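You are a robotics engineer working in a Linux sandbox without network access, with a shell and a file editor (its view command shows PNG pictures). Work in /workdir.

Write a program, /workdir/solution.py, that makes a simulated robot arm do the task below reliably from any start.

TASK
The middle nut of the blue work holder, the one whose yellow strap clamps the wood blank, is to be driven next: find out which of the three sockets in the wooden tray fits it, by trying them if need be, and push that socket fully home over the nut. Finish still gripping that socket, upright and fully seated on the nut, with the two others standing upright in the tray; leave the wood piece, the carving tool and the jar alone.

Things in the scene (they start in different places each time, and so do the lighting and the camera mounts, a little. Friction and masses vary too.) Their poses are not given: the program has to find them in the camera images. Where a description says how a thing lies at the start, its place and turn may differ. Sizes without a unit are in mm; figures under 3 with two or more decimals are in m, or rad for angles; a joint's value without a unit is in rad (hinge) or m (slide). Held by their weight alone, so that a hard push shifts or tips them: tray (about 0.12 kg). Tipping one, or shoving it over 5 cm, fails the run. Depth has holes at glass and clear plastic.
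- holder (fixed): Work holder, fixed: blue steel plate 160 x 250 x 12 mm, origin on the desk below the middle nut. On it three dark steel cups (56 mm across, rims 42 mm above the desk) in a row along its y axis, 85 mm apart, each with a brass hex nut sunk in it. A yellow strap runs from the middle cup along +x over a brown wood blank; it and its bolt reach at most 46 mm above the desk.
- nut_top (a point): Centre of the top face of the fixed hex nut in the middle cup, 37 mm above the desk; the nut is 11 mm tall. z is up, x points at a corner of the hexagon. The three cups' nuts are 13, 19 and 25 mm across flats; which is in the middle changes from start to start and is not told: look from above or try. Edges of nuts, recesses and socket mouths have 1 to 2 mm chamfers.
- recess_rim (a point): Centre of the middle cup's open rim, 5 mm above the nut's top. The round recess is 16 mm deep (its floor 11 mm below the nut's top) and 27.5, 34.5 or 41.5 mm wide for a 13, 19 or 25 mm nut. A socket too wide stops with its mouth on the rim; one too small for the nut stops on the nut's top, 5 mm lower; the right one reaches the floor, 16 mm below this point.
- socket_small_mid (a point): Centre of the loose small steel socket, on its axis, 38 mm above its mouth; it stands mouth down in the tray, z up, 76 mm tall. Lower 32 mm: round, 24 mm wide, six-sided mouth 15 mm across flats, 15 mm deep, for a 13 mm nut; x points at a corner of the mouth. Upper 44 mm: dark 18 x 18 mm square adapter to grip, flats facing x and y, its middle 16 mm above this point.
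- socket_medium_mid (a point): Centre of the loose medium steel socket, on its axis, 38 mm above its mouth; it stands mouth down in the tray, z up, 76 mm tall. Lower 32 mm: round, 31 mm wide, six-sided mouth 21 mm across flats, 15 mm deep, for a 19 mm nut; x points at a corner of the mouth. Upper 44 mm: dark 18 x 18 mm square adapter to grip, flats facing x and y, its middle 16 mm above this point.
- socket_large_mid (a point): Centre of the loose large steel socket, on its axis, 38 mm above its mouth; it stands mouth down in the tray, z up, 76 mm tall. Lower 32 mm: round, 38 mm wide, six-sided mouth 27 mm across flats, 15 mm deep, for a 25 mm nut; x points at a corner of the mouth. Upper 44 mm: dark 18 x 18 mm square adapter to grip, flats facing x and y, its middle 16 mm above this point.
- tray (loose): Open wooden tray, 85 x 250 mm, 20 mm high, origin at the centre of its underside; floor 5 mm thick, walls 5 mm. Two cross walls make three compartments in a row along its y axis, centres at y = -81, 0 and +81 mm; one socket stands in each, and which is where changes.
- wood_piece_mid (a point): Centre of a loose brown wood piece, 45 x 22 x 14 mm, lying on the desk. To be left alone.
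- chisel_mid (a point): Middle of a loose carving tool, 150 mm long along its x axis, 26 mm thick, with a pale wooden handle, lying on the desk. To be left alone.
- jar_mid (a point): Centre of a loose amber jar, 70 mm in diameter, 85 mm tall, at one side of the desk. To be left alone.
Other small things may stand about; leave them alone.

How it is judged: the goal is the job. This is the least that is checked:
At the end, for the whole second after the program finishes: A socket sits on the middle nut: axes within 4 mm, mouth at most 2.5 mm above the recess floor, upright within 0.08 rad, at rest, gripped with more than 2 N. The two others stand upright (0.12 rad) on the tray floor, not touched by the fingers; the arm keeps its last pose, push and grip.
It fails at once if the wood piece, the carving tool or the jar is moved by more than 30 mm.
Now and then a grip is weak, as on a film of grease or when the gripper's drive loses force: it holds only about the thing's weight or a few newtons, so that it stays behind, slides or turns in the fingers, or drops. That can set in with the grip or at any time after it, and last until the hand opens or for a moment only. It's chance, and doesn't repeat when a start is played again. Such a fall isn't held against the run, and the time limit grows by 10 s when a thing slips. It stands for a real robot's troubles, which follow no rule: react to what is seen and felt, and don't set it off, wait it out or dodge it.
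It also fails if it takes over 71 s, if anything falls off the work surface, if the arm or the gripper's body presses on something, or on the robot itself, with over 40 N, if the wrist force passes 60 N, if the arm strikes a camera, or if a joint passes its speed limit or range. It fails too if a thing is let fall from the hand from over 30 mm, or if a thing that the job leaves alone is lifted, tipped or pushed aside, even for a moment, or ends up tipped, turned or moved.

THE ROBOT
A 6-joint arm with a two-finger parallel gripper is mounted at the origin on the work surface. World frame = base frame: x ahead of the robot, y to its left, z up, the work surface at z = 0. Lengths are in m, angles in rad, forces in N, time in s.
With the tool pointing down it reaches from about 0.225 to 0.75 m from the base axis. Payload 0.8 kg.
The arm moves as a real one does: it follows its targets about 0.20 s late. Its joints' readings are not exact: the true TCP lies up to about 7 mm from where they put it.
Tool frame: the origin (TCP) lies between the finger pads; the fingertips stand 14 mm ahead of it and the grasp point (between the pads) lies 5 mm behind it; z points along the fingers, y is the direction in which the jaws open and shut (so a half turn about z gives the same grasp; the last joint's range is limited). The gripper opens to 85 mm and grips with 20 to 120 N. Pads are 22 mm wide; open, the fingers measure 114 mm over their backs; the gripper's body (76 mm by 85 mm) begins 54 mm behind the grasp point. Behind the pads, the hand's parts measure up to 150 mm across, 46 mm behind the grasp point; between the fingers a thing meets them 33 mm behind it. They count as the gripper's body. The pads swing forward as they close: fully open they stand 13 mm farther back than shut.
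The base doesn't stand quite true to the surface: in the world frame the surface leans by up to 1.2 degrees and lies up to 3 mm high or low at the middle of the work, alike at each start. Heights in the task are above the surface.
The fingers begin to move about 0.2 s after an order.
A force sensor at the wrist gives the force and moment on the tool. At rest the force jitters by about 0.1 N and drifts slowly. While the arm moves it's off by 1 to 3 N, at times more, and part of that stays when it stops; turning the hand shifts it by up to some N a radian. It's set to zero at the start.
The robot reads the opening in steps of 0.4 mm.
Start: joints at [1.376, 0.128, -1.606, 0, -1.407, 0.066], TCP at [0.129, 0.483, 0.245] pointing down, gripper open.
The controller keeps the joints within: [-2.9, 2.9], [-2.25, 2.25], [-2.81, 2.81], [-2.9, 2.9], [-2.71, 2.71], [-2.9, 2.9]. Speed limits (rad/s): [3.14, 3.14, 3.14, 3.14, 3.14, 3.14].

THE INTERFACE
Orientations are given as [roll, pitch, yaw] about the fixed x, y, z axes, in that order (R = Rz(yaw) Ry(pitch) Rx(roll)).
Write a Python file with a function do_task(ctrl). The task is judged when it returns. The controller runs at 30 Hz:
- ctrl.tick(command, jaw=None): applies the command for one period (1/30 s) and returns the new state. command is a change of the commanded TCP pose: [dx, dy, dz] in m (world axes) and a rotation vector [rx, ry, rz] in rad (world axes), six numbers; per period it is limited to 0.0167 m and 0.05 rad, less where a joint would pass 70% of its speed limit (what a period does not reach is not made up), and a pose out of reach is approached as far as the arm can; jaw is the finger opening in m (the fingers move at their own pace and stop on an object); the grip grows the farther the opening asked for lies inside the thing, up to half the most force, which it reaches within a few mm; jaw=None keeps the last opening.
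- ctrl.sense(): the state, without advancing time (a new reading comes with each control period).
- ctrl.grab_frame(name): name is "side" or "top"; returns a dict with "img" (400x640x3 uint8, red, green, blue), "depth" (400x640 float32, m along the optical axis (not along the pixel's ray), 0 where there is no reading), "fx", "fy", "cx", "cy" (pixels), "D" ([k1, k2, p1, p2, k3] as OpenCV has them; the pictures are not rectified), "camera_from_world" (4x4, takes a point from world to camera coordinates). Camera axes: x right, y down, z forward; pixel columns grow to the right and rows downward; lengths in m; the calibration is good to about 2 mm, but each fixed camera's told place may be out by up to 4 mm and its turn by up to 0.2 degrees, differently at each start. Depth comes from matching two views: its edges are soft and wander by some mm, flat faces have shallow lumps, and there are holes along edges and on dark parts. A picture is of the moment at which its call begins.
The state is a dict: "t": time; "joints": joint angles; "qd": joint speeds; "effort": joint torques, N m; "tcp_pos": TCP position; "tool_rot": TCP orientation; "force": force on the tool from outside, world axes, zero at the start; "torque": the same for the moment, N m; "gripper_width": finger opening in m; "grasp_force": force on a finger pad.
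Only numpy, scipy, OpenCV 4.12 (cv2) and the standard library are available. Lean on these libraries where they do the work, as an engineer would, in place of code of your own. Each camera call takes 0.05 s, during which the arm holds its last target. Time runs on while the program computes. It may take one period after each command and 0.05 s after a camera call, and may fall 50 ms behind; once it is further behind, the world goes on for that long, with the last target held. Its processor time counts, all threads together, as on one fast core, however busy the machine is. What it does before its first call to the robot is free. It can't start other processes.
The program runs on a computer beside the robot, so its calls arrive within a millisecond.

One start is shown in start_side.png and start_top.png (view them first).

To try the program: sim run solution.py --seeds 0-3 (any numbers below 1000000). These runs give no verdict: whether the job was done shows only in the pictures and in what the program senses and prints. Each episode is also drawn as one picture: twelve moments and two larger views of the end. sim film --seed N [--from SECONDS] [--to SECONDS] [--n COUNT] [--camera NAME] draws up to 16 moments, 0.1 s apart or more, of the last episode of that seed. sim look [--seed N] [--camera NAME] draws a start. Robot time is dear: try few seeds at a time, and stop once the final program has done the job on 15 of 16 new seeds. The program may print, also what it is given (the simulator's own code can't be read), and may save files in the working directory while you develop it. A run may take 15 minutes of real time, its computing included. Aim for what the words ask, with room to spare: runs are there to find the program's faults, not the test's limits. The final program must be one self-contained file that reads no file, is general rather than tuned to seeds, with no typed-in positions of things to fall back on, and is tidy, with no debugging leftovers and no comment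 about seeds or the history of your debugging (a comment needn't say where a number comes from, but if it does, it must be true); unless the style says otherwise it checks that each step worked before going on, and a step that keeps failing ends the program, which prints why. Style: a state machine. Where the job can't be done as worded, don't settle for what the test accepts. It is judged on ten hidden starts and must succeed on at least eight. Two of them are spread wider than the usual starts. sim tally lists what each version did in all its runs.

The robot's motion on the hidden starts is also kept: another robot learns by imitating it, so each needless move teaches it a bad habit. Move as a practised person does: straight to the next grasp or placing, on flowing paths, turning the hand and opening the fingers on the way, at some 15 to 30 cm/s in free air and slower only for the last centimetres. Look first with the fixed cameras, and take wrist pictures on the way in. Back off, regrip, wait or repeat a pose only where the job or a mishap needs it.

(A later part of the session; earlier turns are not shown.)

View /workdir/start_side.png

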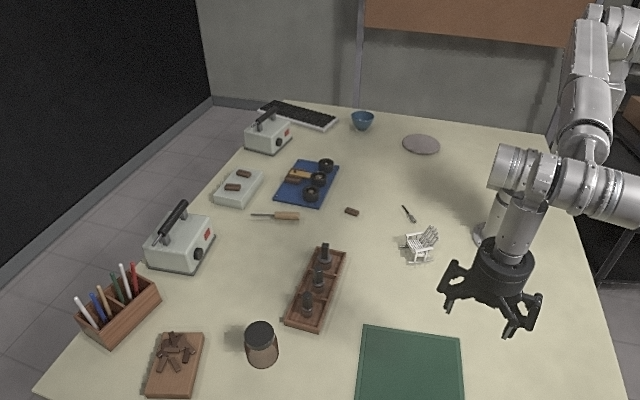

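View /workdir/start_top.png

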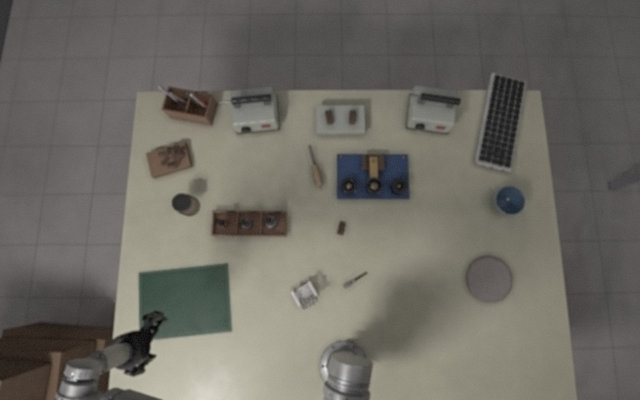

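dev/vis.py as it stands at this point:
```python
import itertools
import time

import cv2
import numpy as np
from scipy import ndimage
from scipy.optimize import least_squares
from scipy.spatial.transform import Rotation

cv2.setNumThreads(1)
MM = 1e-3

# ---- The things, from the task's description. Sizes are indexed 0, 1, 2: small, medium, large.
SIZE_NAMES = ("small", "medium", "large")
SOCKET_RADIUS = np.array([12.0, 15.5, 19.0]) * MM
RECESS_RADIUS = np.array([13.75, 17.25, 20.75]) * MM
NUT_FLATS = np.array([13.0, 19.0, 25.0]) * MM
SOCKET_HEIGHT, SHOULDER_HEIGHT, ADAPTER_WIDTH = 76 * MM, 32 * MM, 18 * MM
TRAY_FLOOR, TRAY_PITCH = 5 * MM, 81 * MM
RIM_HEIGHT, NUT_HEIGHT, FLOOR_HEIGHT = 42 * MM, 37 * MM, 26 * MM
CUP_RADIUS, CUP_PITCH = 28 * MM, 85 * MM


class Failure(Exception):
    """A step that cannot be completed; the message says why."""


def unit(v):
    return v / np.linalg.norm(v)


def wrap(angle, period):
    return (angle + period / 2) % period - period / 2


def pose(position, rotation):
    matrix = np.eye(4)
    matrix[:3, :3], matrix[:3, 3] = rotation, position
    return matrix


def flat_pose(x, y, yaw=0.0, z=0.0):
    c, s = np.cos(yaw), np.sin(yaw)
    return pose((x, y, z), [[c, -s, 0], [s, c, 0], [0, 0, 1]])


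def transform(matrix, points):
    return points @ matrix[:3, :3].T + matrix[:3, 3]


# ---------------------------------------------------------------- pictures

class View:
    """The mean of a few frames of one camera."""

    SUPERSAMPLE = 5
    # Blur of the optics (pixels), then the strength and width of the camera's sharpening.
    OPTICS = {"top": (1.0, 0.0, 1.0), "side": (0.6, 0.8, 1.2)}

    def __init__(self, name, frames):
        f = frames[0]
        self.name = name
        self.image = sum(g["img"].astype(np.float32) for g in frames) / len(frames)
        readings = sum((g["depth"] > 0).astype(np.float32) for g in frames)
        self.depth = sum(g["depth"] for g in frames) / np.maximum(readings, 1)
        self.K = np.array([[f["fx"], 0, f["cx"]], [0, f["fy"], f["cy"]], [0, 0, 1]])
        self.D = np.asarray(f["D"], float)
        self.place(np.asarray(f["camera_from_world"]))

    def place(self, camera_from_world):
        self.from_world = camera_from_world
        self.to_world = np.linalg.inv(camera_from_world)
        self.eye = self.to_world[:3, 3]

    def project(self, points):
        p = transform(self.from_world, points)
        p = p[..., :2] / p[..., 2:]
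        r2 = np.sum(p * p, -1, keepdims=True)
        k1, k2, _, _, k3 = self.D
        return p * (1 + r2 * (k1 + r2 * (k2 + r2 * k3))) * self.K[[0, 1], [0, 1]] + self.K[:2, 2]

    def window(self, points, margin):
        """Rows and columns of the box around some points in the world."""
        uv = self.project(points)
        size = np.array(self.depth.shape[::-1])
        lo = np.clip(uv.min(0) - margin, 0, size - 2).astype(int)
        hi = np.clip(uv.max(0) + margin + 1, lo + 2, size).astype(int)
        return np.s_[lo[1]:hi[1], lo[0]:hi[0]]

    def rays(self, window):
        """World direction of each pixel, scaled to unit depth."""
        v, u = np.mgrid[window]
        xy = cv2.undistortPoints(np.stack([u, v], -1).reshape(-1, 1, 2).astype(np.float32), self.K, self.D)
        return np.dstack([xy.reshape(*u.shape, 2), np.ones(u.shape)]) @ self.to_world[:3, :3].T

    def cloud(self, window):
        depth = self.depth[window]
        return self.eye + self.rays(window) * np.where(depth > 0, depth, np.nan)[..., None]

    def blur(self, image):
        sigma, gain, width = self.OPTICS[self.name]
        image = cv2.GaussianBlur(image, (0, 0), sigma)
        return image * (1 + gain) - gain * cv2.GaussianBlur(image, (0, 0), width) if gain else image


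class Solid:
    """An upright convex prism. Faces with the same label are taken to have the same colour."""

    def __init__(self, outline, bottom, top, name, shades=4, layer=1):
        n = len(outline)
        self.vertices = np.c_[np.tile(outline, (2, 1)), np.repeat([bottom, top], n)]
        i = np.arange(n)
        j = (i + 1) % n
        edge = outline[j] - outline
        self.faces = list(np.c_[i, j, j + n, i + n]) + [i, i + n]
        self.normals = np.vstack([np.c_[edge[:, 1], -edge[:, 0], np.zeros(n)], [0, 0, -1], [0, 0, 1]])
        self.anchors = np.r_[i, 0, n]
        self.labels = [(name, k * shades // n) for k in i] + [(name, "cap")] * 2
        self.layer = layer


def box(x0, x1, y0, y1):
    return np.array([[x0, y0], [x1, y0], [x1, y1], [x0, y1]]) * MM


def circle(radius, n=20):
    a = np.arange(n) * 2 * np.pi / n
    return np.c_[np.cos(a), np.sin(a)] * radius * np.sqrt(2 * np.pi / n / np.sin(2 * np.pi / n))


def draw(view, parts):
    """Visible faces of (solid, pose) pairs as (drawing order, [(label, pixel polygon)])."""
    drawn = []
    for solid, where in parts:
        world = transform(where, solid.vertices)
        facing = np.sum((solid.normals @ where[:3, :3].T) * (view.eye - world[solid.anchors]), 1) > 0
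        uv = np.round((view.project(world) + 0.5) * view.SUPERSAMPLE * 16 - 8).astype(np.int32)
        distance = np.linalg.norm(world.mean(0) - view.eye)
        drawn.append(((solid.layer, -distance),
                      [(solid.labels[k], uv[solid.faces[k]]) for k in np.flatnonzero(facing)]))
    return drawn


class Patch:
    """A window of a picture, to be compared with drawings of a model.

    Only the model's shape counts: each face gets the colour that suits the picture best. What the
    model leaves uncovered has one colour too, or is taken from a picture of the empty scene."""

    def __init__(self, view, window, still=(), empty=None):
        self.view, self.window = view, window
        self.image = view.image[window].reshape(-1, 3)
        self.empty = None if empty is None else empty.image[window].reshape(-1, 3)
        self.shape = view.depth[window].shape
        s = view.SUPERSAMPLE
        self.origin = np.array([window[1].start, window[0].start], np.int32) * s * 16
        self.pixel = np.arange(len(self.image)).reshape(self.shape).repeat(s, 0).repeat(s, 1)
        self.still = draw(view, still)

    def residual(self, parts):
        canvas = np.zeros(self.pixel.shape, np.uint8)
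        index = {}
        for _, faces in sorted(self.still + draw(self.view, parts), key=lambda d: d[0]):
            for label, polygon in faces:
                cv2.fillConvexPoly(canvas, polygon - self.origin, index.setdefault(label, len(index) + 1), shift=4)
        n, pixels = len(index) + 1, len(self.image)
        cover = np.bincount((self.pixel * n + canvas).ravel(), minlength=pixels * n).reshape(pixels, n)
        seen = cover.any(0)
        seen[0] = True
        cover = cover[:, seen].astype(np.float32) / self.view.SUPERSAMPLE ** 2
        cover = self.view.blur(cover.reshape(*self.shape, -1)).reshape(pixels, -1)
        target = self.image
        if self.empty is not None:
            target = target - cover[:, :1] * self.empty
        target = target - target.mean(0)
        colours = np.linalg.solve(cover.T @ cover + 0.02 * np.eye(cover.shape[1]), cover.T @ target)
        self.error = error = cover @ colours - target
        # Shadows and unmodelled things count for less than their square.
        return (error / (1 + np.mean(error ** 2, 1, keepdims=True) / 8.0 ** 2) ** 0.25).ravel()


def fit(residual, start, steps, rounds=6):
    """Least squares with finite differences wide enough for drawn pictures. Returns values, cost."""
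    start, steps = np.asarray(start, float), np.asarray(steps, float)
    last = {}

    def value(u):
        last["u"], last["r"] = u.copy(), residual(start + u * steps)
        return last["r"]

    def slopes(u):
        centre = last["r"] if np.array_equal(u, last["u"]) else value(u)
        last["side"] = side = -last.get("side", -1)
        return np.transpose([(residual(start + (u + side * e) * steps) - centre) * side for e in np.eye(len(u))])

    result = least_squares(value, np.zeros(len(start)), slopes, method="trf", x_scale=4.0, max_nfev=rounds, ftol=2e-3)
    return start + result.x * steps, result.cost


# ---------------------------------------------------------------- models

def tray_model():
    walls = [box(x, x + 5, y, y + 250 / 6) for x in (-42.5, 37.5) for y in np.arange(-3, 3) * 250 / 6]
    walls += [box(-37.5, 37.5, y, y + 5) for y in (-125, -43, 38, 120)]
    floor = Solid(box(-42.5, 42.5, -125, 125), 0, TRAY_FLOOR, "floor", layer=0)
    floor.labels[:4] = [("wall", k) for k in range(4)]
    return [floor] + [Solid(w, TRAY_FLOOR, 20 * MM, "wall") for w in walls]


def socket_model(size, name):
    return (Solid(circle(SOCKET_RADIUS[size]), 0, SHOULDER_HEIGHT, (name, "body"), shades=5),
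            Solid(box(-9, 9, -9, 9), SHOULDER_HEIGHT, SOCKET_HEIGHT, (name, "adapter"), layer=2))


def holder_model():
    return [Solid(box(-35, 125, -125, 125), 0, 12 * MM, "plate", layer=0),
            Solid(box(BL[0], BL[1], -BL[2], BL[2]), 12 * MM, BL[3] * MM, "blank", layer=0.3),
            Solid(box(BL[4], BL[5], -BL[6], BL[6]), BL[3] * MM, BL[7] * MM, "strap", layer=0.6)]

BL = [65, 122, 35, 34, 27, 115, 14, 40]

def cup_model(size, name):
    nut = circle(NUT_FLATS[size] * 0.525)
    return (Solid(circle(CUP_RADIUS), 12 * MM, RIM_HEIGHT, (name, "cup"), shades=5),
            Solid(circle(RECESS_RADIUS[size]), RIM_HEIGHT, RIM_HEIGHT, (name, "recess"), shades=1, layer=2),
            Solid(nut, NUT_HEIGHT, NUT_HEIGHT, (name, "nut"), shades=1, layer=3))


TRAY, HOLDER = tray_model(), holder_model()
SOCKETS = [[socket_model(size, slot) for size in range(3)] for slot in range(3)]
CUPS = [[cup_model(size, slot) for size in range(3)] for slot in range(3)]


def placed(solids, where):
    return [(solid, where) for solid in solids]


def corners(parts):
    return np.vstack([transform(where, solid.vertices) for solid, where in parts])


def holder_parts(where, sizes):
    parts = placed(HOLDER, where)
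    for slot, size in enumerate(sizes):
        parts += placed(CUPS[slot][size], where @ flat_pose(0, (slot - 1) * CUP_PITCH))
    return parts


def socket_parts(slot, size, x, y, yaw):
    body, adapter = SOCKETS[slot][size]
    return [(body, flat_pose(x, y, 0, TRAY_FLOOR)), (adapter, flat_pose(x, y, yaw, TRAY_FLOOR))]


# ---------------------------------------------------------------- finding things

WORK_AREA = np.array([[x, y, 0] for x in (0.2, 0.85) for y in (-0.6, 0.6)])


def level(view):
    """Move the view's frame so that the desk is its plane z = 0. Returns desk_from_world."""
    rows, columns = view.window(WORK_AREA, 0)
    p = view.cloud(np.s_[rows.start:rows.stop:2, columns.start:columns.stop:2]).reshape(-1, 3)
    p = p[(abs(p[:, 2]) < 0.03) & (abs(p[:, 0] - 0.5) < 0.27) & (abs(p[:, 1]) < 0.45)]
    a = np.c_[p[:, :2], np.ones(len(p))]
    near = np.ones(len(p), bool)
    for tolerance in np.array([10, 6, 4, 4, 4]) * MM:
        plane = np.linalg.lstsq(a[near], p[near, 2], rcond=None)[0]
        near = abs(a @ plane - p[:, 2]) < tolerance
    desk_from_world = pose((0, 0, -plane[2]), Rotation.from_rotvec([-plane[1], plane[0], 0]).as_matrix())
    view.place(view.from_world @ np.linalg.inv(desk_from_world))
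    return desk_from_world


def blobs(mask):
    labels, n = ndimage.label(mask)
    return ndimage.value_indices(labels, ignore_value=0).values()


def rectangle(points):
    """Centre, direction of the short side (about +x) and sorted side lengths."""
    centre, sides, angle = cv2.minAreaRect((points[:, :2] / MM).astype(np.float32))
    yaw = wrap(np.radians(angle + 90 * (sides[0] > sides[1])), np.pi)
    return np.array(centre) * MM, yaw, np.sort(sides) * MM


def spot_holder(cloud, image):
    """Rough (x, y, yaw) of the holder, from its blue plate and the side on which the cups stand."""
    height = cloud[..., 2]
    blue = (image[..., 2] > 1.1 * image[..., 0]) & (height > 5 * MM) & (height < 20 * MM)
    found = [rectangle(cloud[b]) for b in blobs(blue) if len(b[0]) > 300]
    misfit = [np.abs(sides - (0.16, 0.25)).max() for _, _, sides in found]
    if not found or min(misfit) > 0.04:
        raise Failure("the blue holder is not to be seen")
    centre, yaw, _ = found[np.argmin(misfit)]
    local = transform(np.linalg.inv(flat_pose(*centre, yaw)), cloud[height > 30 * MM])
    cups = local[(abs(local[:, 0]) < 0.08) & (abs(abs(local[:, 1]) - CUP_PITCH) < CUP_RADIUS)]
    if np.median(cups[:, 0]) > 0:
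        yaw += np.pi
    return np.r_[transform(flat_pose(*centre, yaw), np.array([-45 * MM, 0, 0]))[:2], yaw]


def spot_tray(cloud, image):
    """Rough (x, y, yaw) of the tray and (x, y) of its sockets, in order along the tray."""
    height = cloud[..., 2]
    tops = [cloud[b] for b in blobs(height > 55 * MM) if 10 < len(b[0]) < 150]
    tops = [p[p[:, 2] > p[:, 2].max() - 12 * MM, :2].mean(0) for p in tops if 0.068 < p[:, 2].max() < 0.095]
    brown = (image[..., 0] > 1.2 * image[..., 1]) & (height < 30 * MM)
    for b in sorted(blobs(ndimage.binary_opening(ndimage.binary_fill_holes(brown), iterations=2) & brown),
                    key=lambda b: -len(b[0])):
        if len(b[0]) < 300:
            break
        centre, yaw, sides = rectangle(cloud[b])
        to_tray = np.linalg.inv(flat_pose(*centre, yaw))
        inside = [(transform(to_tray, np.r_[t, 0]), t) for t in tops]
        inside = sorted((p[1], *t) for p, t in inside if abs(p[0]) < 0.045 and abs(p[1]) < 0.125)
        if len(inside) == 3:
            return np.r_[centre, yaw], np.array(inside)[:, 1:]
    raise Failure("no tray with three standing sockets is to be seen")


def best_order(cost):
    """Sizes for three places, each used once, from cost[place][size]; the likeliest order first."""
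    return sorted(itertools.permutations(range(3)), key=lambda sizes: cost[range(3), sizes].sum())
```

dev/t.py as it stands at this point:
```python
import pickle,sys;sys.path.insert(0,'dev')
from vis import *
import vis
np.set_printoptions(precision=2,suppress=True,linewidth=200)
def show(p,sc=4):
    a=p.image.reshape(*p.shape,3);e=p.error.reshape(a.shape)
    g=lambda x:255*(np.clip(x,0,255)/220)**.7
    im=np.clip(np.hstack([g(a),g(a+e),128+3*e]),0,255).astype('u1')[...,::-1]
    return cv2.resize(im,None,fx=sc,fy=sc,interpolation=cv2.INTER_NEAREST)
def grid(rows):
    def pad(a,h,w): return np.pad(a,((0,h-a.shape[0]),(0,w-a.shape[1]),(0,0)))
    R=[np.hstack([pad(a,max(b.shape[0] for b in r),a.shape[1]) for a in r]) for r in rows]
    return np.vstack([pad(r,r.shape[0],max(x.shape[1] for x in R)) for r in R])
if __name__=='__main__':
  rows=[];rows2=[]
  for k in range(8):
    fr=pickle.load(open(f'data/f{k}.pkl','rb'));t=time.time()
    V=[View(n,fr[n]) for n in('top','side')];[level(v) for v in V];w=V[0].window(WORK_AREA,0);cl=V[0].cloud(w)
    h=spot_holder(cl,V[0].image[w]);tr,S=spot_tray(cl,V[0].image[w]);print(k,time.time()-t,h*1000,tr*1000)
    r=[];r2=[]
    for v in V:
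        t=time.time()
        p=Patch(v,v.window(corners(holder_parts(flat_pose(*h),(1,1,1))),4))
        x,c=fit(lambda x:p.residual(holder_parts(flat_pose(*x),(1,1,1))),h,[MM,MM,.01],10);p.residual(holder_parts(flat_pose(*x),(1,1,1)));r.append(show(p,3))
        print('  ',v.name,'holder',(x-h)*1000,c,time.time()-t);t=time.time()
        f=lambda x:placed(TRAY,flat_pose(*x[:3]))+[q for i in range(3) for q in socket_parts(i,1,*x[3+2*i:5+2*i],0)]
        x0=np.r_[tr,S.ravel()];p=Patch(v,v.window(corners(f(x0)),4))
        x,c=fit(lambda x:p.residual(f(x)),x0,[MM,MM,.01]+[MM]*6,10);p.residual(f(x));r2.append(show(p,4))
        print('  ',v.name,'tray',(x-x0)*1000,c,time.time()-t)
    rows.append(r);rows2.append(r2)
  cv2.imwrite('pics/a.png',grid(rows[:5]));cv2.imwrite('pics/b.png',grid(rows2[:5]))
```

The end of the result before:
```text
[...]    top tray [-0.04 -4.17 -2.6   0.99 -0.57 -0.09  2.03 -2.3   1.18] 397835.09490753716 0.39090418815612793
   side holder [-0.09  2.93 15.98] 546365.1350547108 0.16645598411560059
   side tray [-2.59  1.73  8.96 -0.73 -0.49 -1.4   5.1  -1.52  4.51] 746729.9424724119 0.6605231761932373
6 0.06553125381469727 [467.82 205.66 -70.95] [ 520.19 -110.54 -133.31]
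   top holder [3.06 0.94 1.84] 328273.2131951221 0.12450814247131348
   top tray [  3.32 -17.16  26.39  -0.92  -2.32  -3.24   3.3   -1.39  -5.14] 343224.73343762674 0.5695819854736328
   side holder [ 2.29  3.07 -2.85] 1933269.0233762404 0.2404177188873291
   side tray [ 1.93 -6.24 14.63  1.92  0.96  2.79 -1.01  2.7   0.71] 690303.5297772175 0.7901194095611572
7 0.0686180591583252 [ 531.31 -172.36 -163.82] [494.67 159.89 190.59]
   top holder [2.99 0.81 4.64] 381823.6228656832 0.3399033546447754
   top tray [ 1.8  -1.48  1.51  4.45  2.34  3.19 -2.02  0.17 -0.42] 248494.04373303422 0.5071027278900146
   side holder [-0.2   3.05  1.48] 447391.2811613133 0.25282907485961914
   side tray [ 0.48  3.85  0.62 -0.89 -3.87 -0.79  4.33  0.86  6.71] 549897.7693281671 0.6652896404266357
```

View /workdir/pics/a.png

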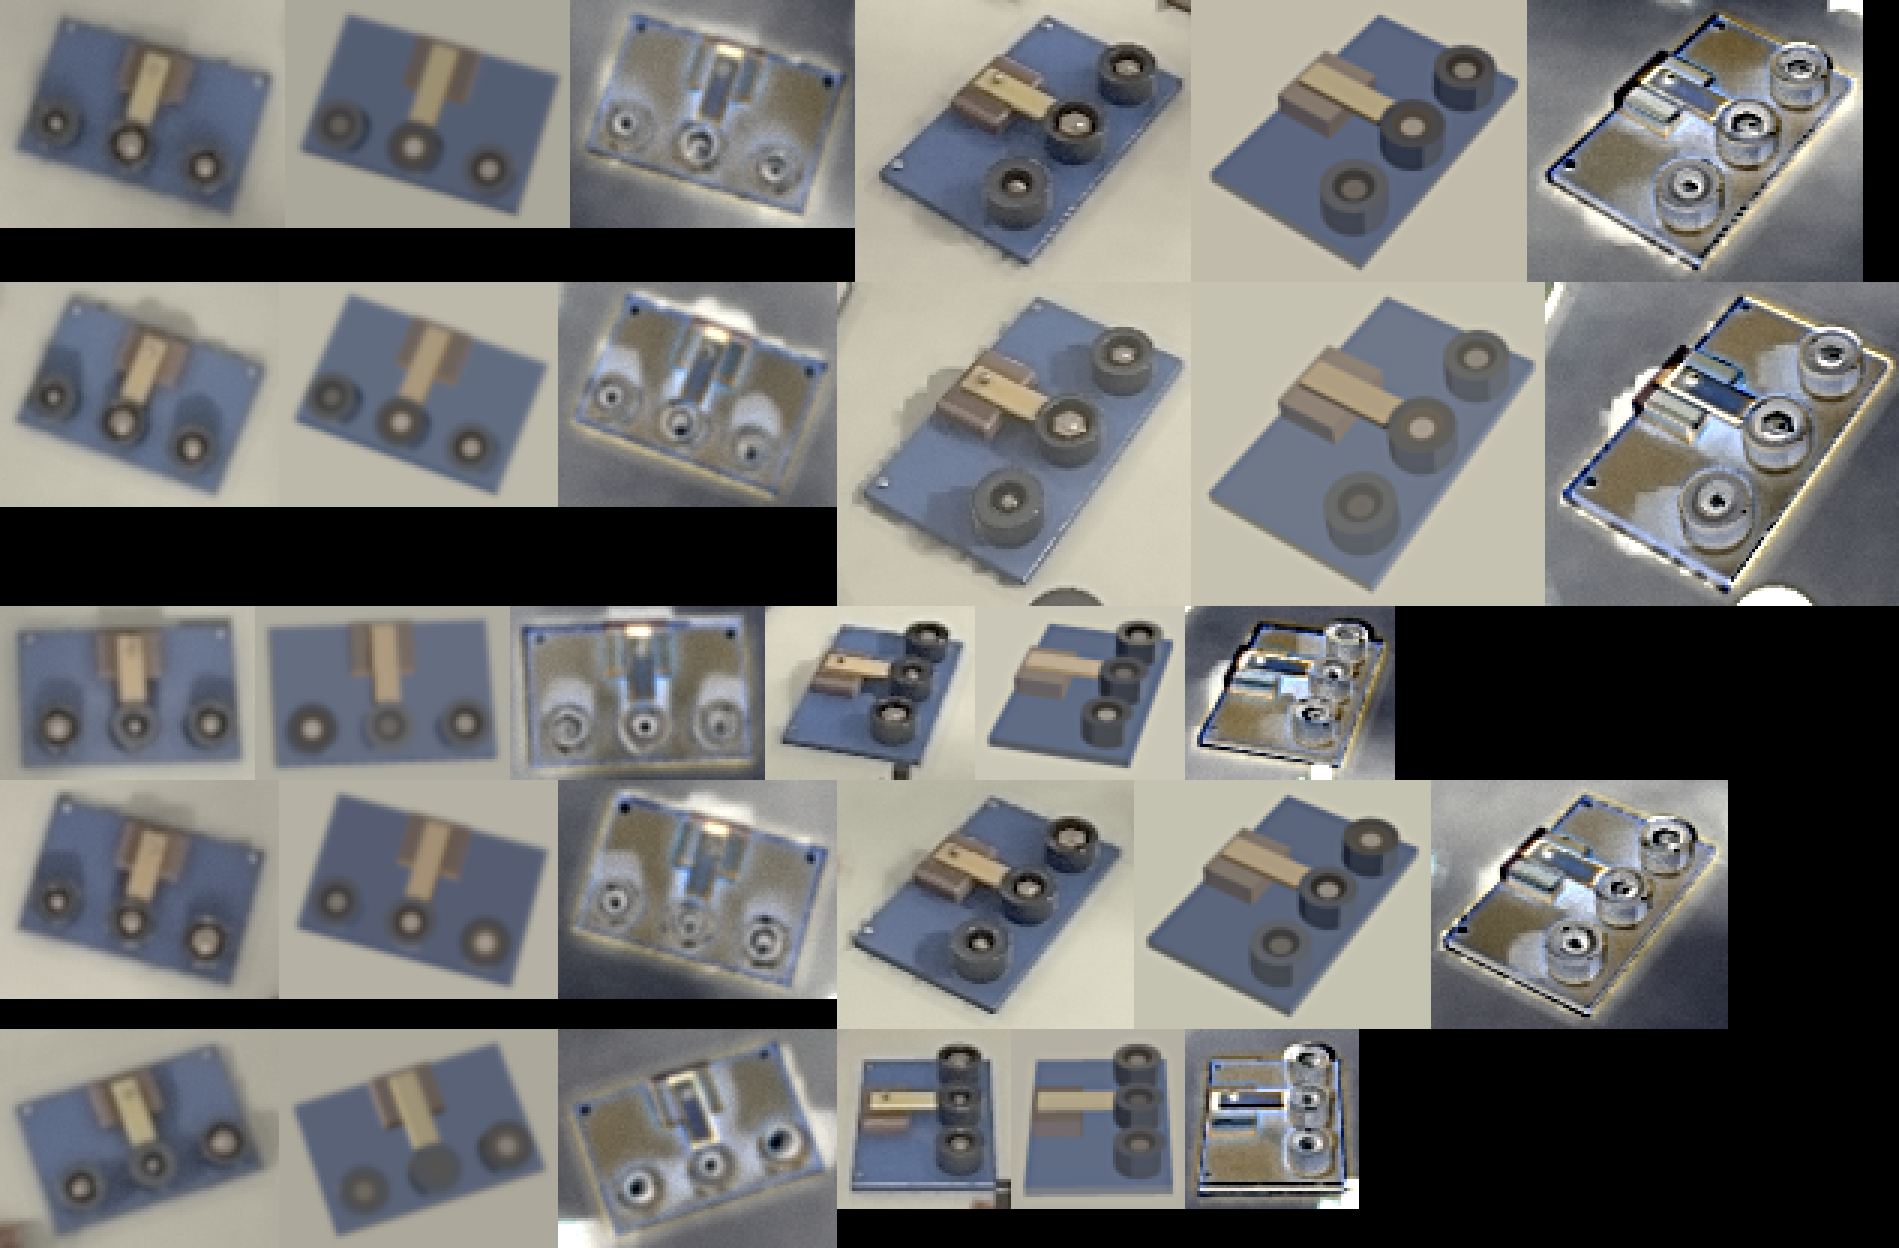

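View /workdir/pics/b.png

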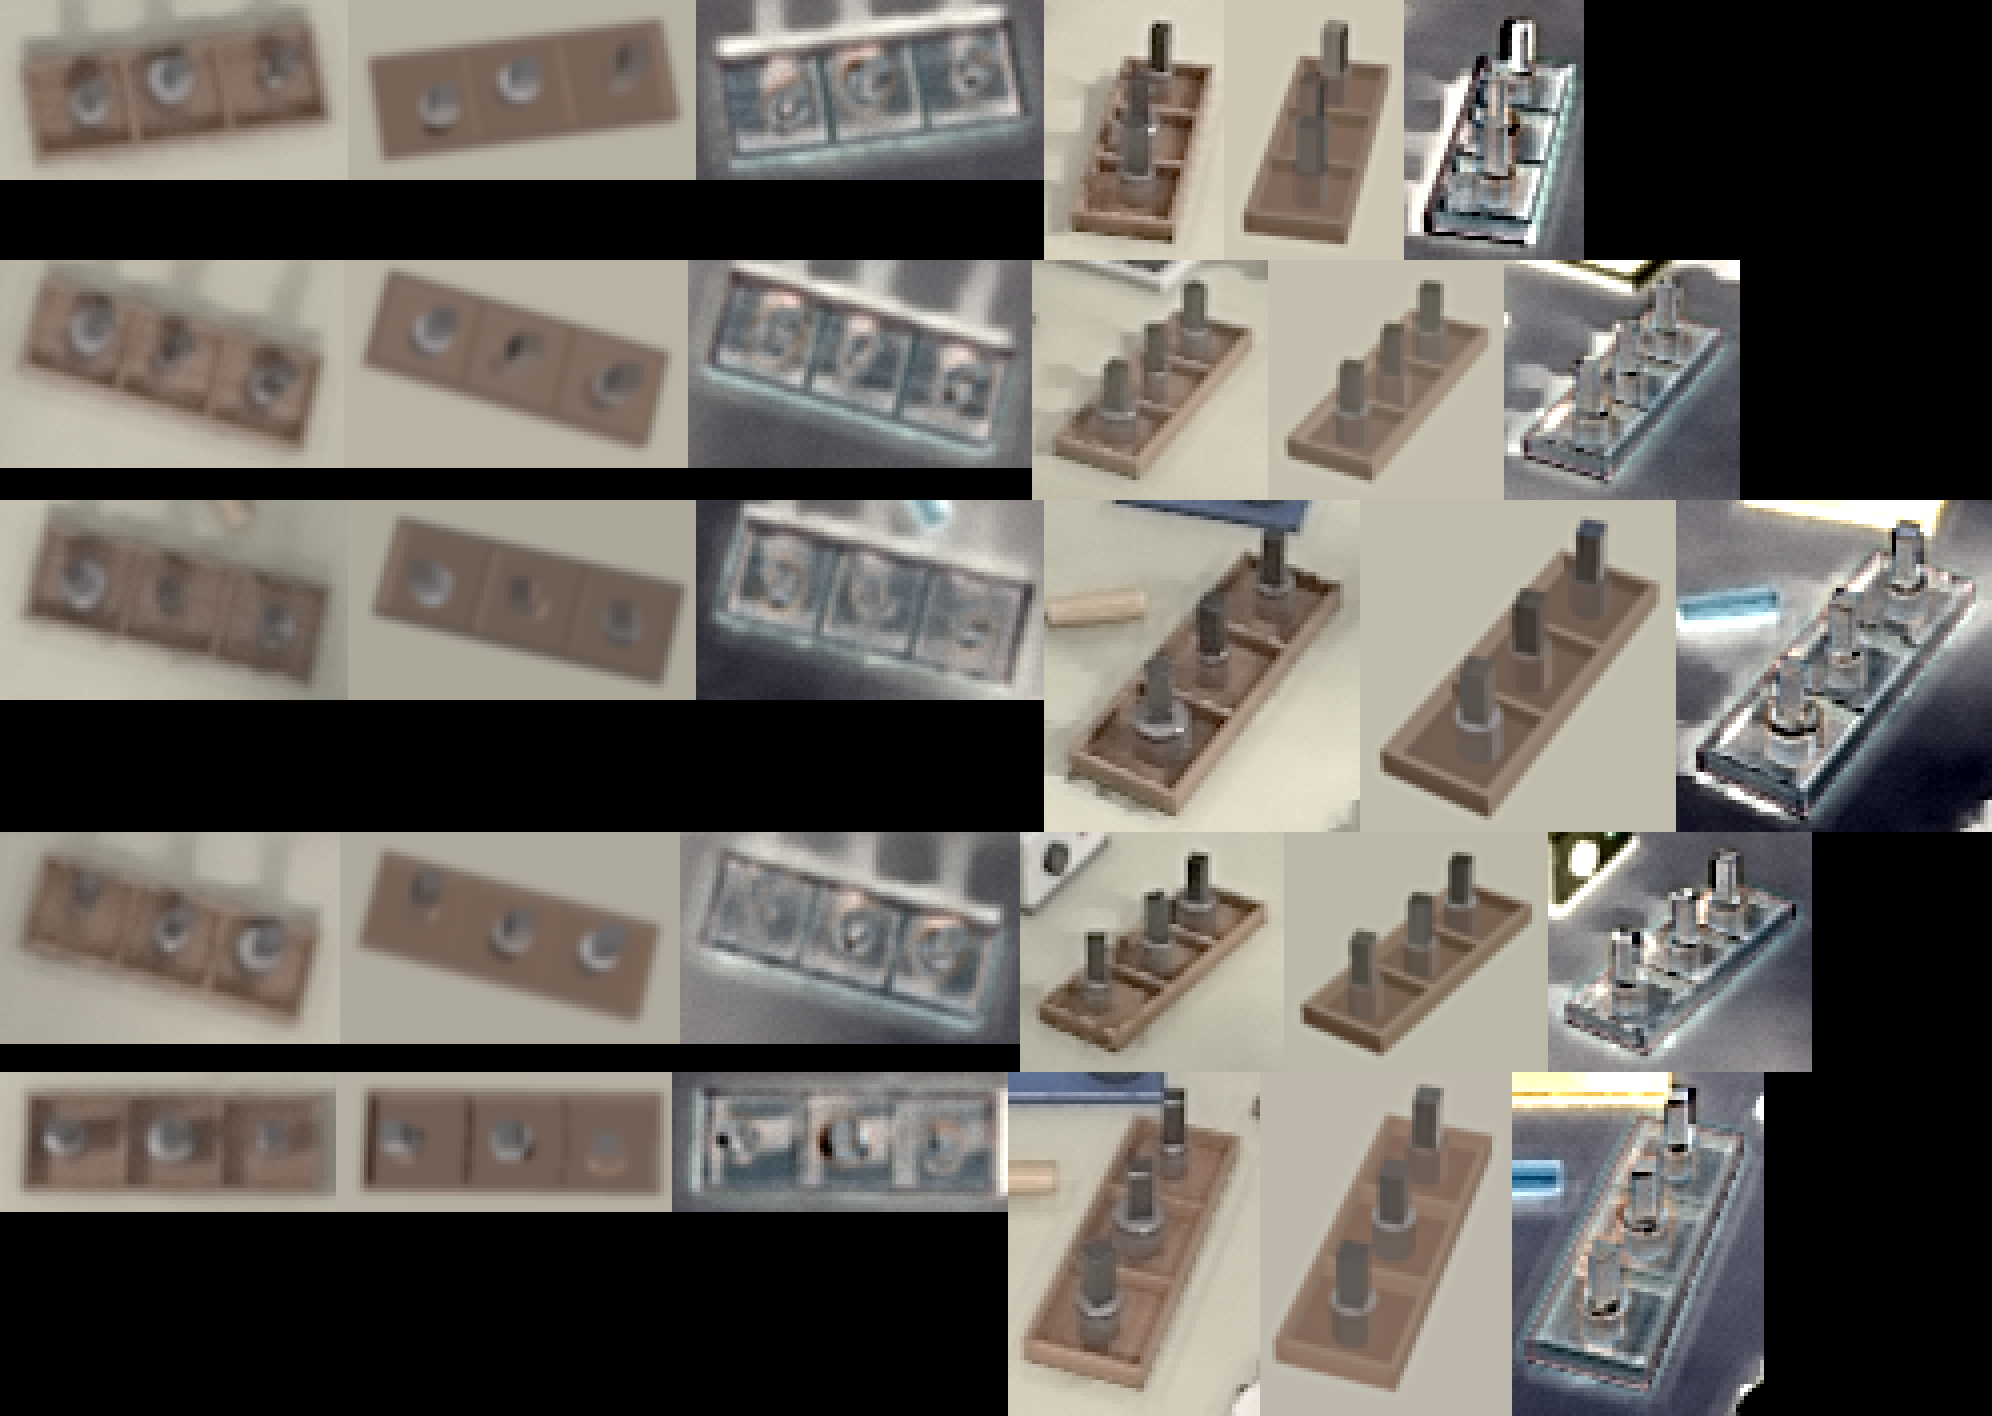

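```bash
cd /workdir; export OPENBLAS_NUM_THREADS=1; python3 - <<'E'
s=open('dev/vis.py').read()
a=s.index("        cover = self.view.blur(");b=s.index("        colours =")
s=s[:a]+'''        cover = self.view.blur(cover.reshape(*self.shape, -1))
        target = self.image if self.empty is None else self.image - cover[..., :1] * self.empty
        cover, target = self.detail(cover), self.detail(target)
'''+s[b:]
s=s.replace("self.image = view.image[window].reshape(-1, 3)","self.image = view.image[window]").replace("empty.image[window].reshape(-1, 3)","empty.image[window]")
s=s.replace("np.arange(len(self.image)).reshape","np.arange(np.prod(self.shape)).reshape").replace("len(index) + 1, len(self.image)","len(index) + 1, np.prod(self.shape)")
s=s.replace('''    def residual(self, parts):''','''    @staticmethod
    def detail(image):
        """The picture without its slow changes of light, one row per pixel."""
        return (image - cv2.blur(image, (5, 5)).reshape(image.shape)).reshape(-1, image.shape[2])

    def residual(self, parts):''').replace("8.0 ** 2","4.0 ** 2").replace("0.02 * np.eye","0.003 * np.eye")
s=s.replace('box(-35, 125, -125, 125), 0, 12','box(BL[8], BL[8]+160, -125, 125), 0, 12').replace("14, 40]","14, 40, -36]")
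s=s.replace("        if self.empty is not None:\n            target = target - cover[:, :1] * self.empty\n","")
open('dev/vis.py','w').write(s)
s=open('dev/t.py').read()
s=s.replace("g(a),g(a+e)","g(a),g(a+e)").replace("128+3*e","128+4*e")
open('dev/t.py','w').write(s)
E
cat > dev/cal.py <<'E'
import pickle,sys;sys.path.insert(0,'dev')
from vis import *
import vis
from t import show,grid
D=[]
for k in range(8):
    fr=pickle.load(open(f'data/f{k}.pkl','rb'))
    V=[View(n,fr[n]) for n in('top','side')];[level(v) for v in V];w=V[0].window(WORK_AREA,0);cl=V[0].cloud(w)
    h=spot_holder(cl,V[0].image[w])
    cost=np.zeros((2,3,3));X=[]
    for j,v in enumerate(V):
        p=Patch(v,v.window(corners(holder_parts(flat_pose(*h),(1,1,1))),4))
        x,c=fit(lambda x:p.residual(holder_parts(flat_pose(*x),(1,1,1))),h,[MM,MM,.01],10);X.append((v,p,x))
        for i in range(3):
            W=flat_pose(*x)@flat_pose(0,(i-1)*CUP_PITCH);q=Patch(v,v.window(corners(placed(CUPS[i][0],W)),0),placed(HOLDER,flat_pose(*x)))
            for z in range(3): cost[j,i,z]=fit(lambda d:q.residual(placed(CUPS[i][z],flat_pose(*d)@W)),[0,0],[MM,MM],3)[1]
    sz=best_order(np.log(cost).sum(0))[0];print(k,sz,np.log(cost/cost.min(2,keepdims=True)).reshape(2,9))
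    D+=[[v,p,x,sz] for v,p,x in X]
def allres(name=None): return np.concatenate([p.residual(holder_parts(flat_pose(*x),sz)) for v,p,x,sz in D if name in(None,v.name)])
def setbl(b): vis.BL[:]=b;vis.HOLDER[:]=holder_model();return allres()
for it in range(4):
    for d in D: d[2],c=fit(lambda x:d[1].residual(holder_parts(flat_pose(*x),d[3])),d[2],[MM/2,MM/2,.005],5)
    b,c=fit(setbl,list(vis.BL),[.7]*9,6);setbl(b);print(b,c)
    for n in('top','side'):
        def so(o): View.OPTICS[n]=tuple(abs(o));return allres(n)
        o,c=fit(so,View.OPTICS[n],[.03]*3,6);so(o);print(n,o,c)
print(np.array([(D[2*i][2]-D[2*i+1][2])*1000 for i in range(8)]))
for v,p,x,sz in D:
    def so(o): View.OPTICS[v.name]=tuple(abs(o));return p.residual(holder_parts(flat_pose(*x),sz))
    keep=View.OPTICS[v.name];o,c=fit(so,keep,[.03]*3,8);print(v.name,o);so(np.array(keep))
cv2.imwrite('pics/a.png',grid([[show(D[2*i+j][1],3) for j in(0,1)] for i in range(5)]))
E
time python3 dev/cal.py
```

View /workdir/pics/a.png

```text
0 (1, 2, 0) [[0.34 0.   0.69 0.32 0.48 0.   0.   0.54 0.43]
 [0.14 0.   0.21 0.1  0.15 0.   0.   0.05 0.  ]]
1 (1, 2, 0) [[0.41 0.   0.7  0.34 0.39 0.   0.   0.42 0.41]
 [0.09 0.   0.13 0.   0.02 0.05 0.   0.03 0.03]]
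2 (1, 0, 2) [[0.34 0.   0.61 0.   0.53 0.31 0.27 0.27 0.  ]
 [0.09 0.   0.03 0.   0.12 0.1  0.14 0.   0.01]]
3 (2, 1, 0) [[0.29 0.52 0.   0.3  0.   0.44 0.   0.53 0.58]
 [0.08 0.24 0.   0.22 0.   0.31 0.   0.29 0.24]]
4 (2, 0, 1) [[0.52 0.59 0.   0.   0.5  0.4  0.53 0.   0.79]
 [0.09 0.08 0.   0.05 0.01 0.   0.05 0.05 0.  ]]
5 (0, 1, 2) [[0.   0.49 0.36 0.35 0.   0.66 0.48 0.69 0.  ]
 [0.07 0.02 0.   0.   0.03 0.13 0.13 0.   0.04]]
6 (2, 1, 0) [[0.29 0.33 0.   0.   0.15 0.6  0.   0.53 0.41]
 [0.12 0.09 0.   0.   0.03 0.05 0.05 0.   0.04]]
7 (1, 0, 2) [[0.39 0.   0.62 0.   0.6  0.43 0.39 0.54 0.  ]
 [0.15 0.07 0.   0.   0.05 0.05 0.12 0.06 0.  ]]
[ 63.47 117.13  35.57  34.06  30.17 117.55  13.38  38.79 -36.47] 1711603.0935506457
top [1.06 0.1  1.  ] 313398.0771066042
side [0.67 0.55 1.14] 1388386.6242514008
[ 63.09 114.    36.14  34.19  31.1  118.85  13.09  38.82 -36.72] 1627033.2697773033
top [1.08 0.2  0.99] 311257.90558616637
side [0.7  0.66 1.11] 1315382.4848471317
[ 63.09 114.    36.14  34.19  31.09 118.85  13.09  38.81 -36.72] 1583006.69925959
top [1.08 0.2  0.98] 310449.3115720815
side [0.72 0.77 1.08] 1272416.3414272477
[ 63.12 113.3   36.51  34.41  30.94 118.88  13.14  38.55 -36.73] 1573706.1166323232
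top [1.09 0.2  0.98] 310973.0494015588
side [0.73 0.88 1.02] 1262614.8228728776
[[ 5.79  1.03 -1.34]
 [ 3.51  2.39 -4.61]
 [ 2.43 -0.04  4.25]
 [-0.79  0.43  2.78]
 [ 1.85  1.57 15.18]
 [ 2.04 -3.03 -7.32]
 [-1.34 -3.65  4.3 ]
 [ 2.13 -2.67  2.79]]
top [1.12 0.31 0.99]
side [0.73 1.   1.  ]
top [1.09 0.2  0.98]
side [0.72 0.83 0.92]
top [1.08 0.29 0.91]
side [0.75 0.99 1.06]
top [1.09 0.29 0.96]
side [0.72 0.97 0.94]
top [1.12 0.31 1.02]
side [0.84 1.02 1.06]
top [1.1  0.32 0.97]
side [0.72 0.98 0.96]
top [1.07 0.12 0.9 ]
side [0.72 0.91 1.03]
top [1.14 0.31 1.01]
side [0.72 0.96 0.93]

real	0m48.613s
user	0m44.327s
sys	0m4.264s
```

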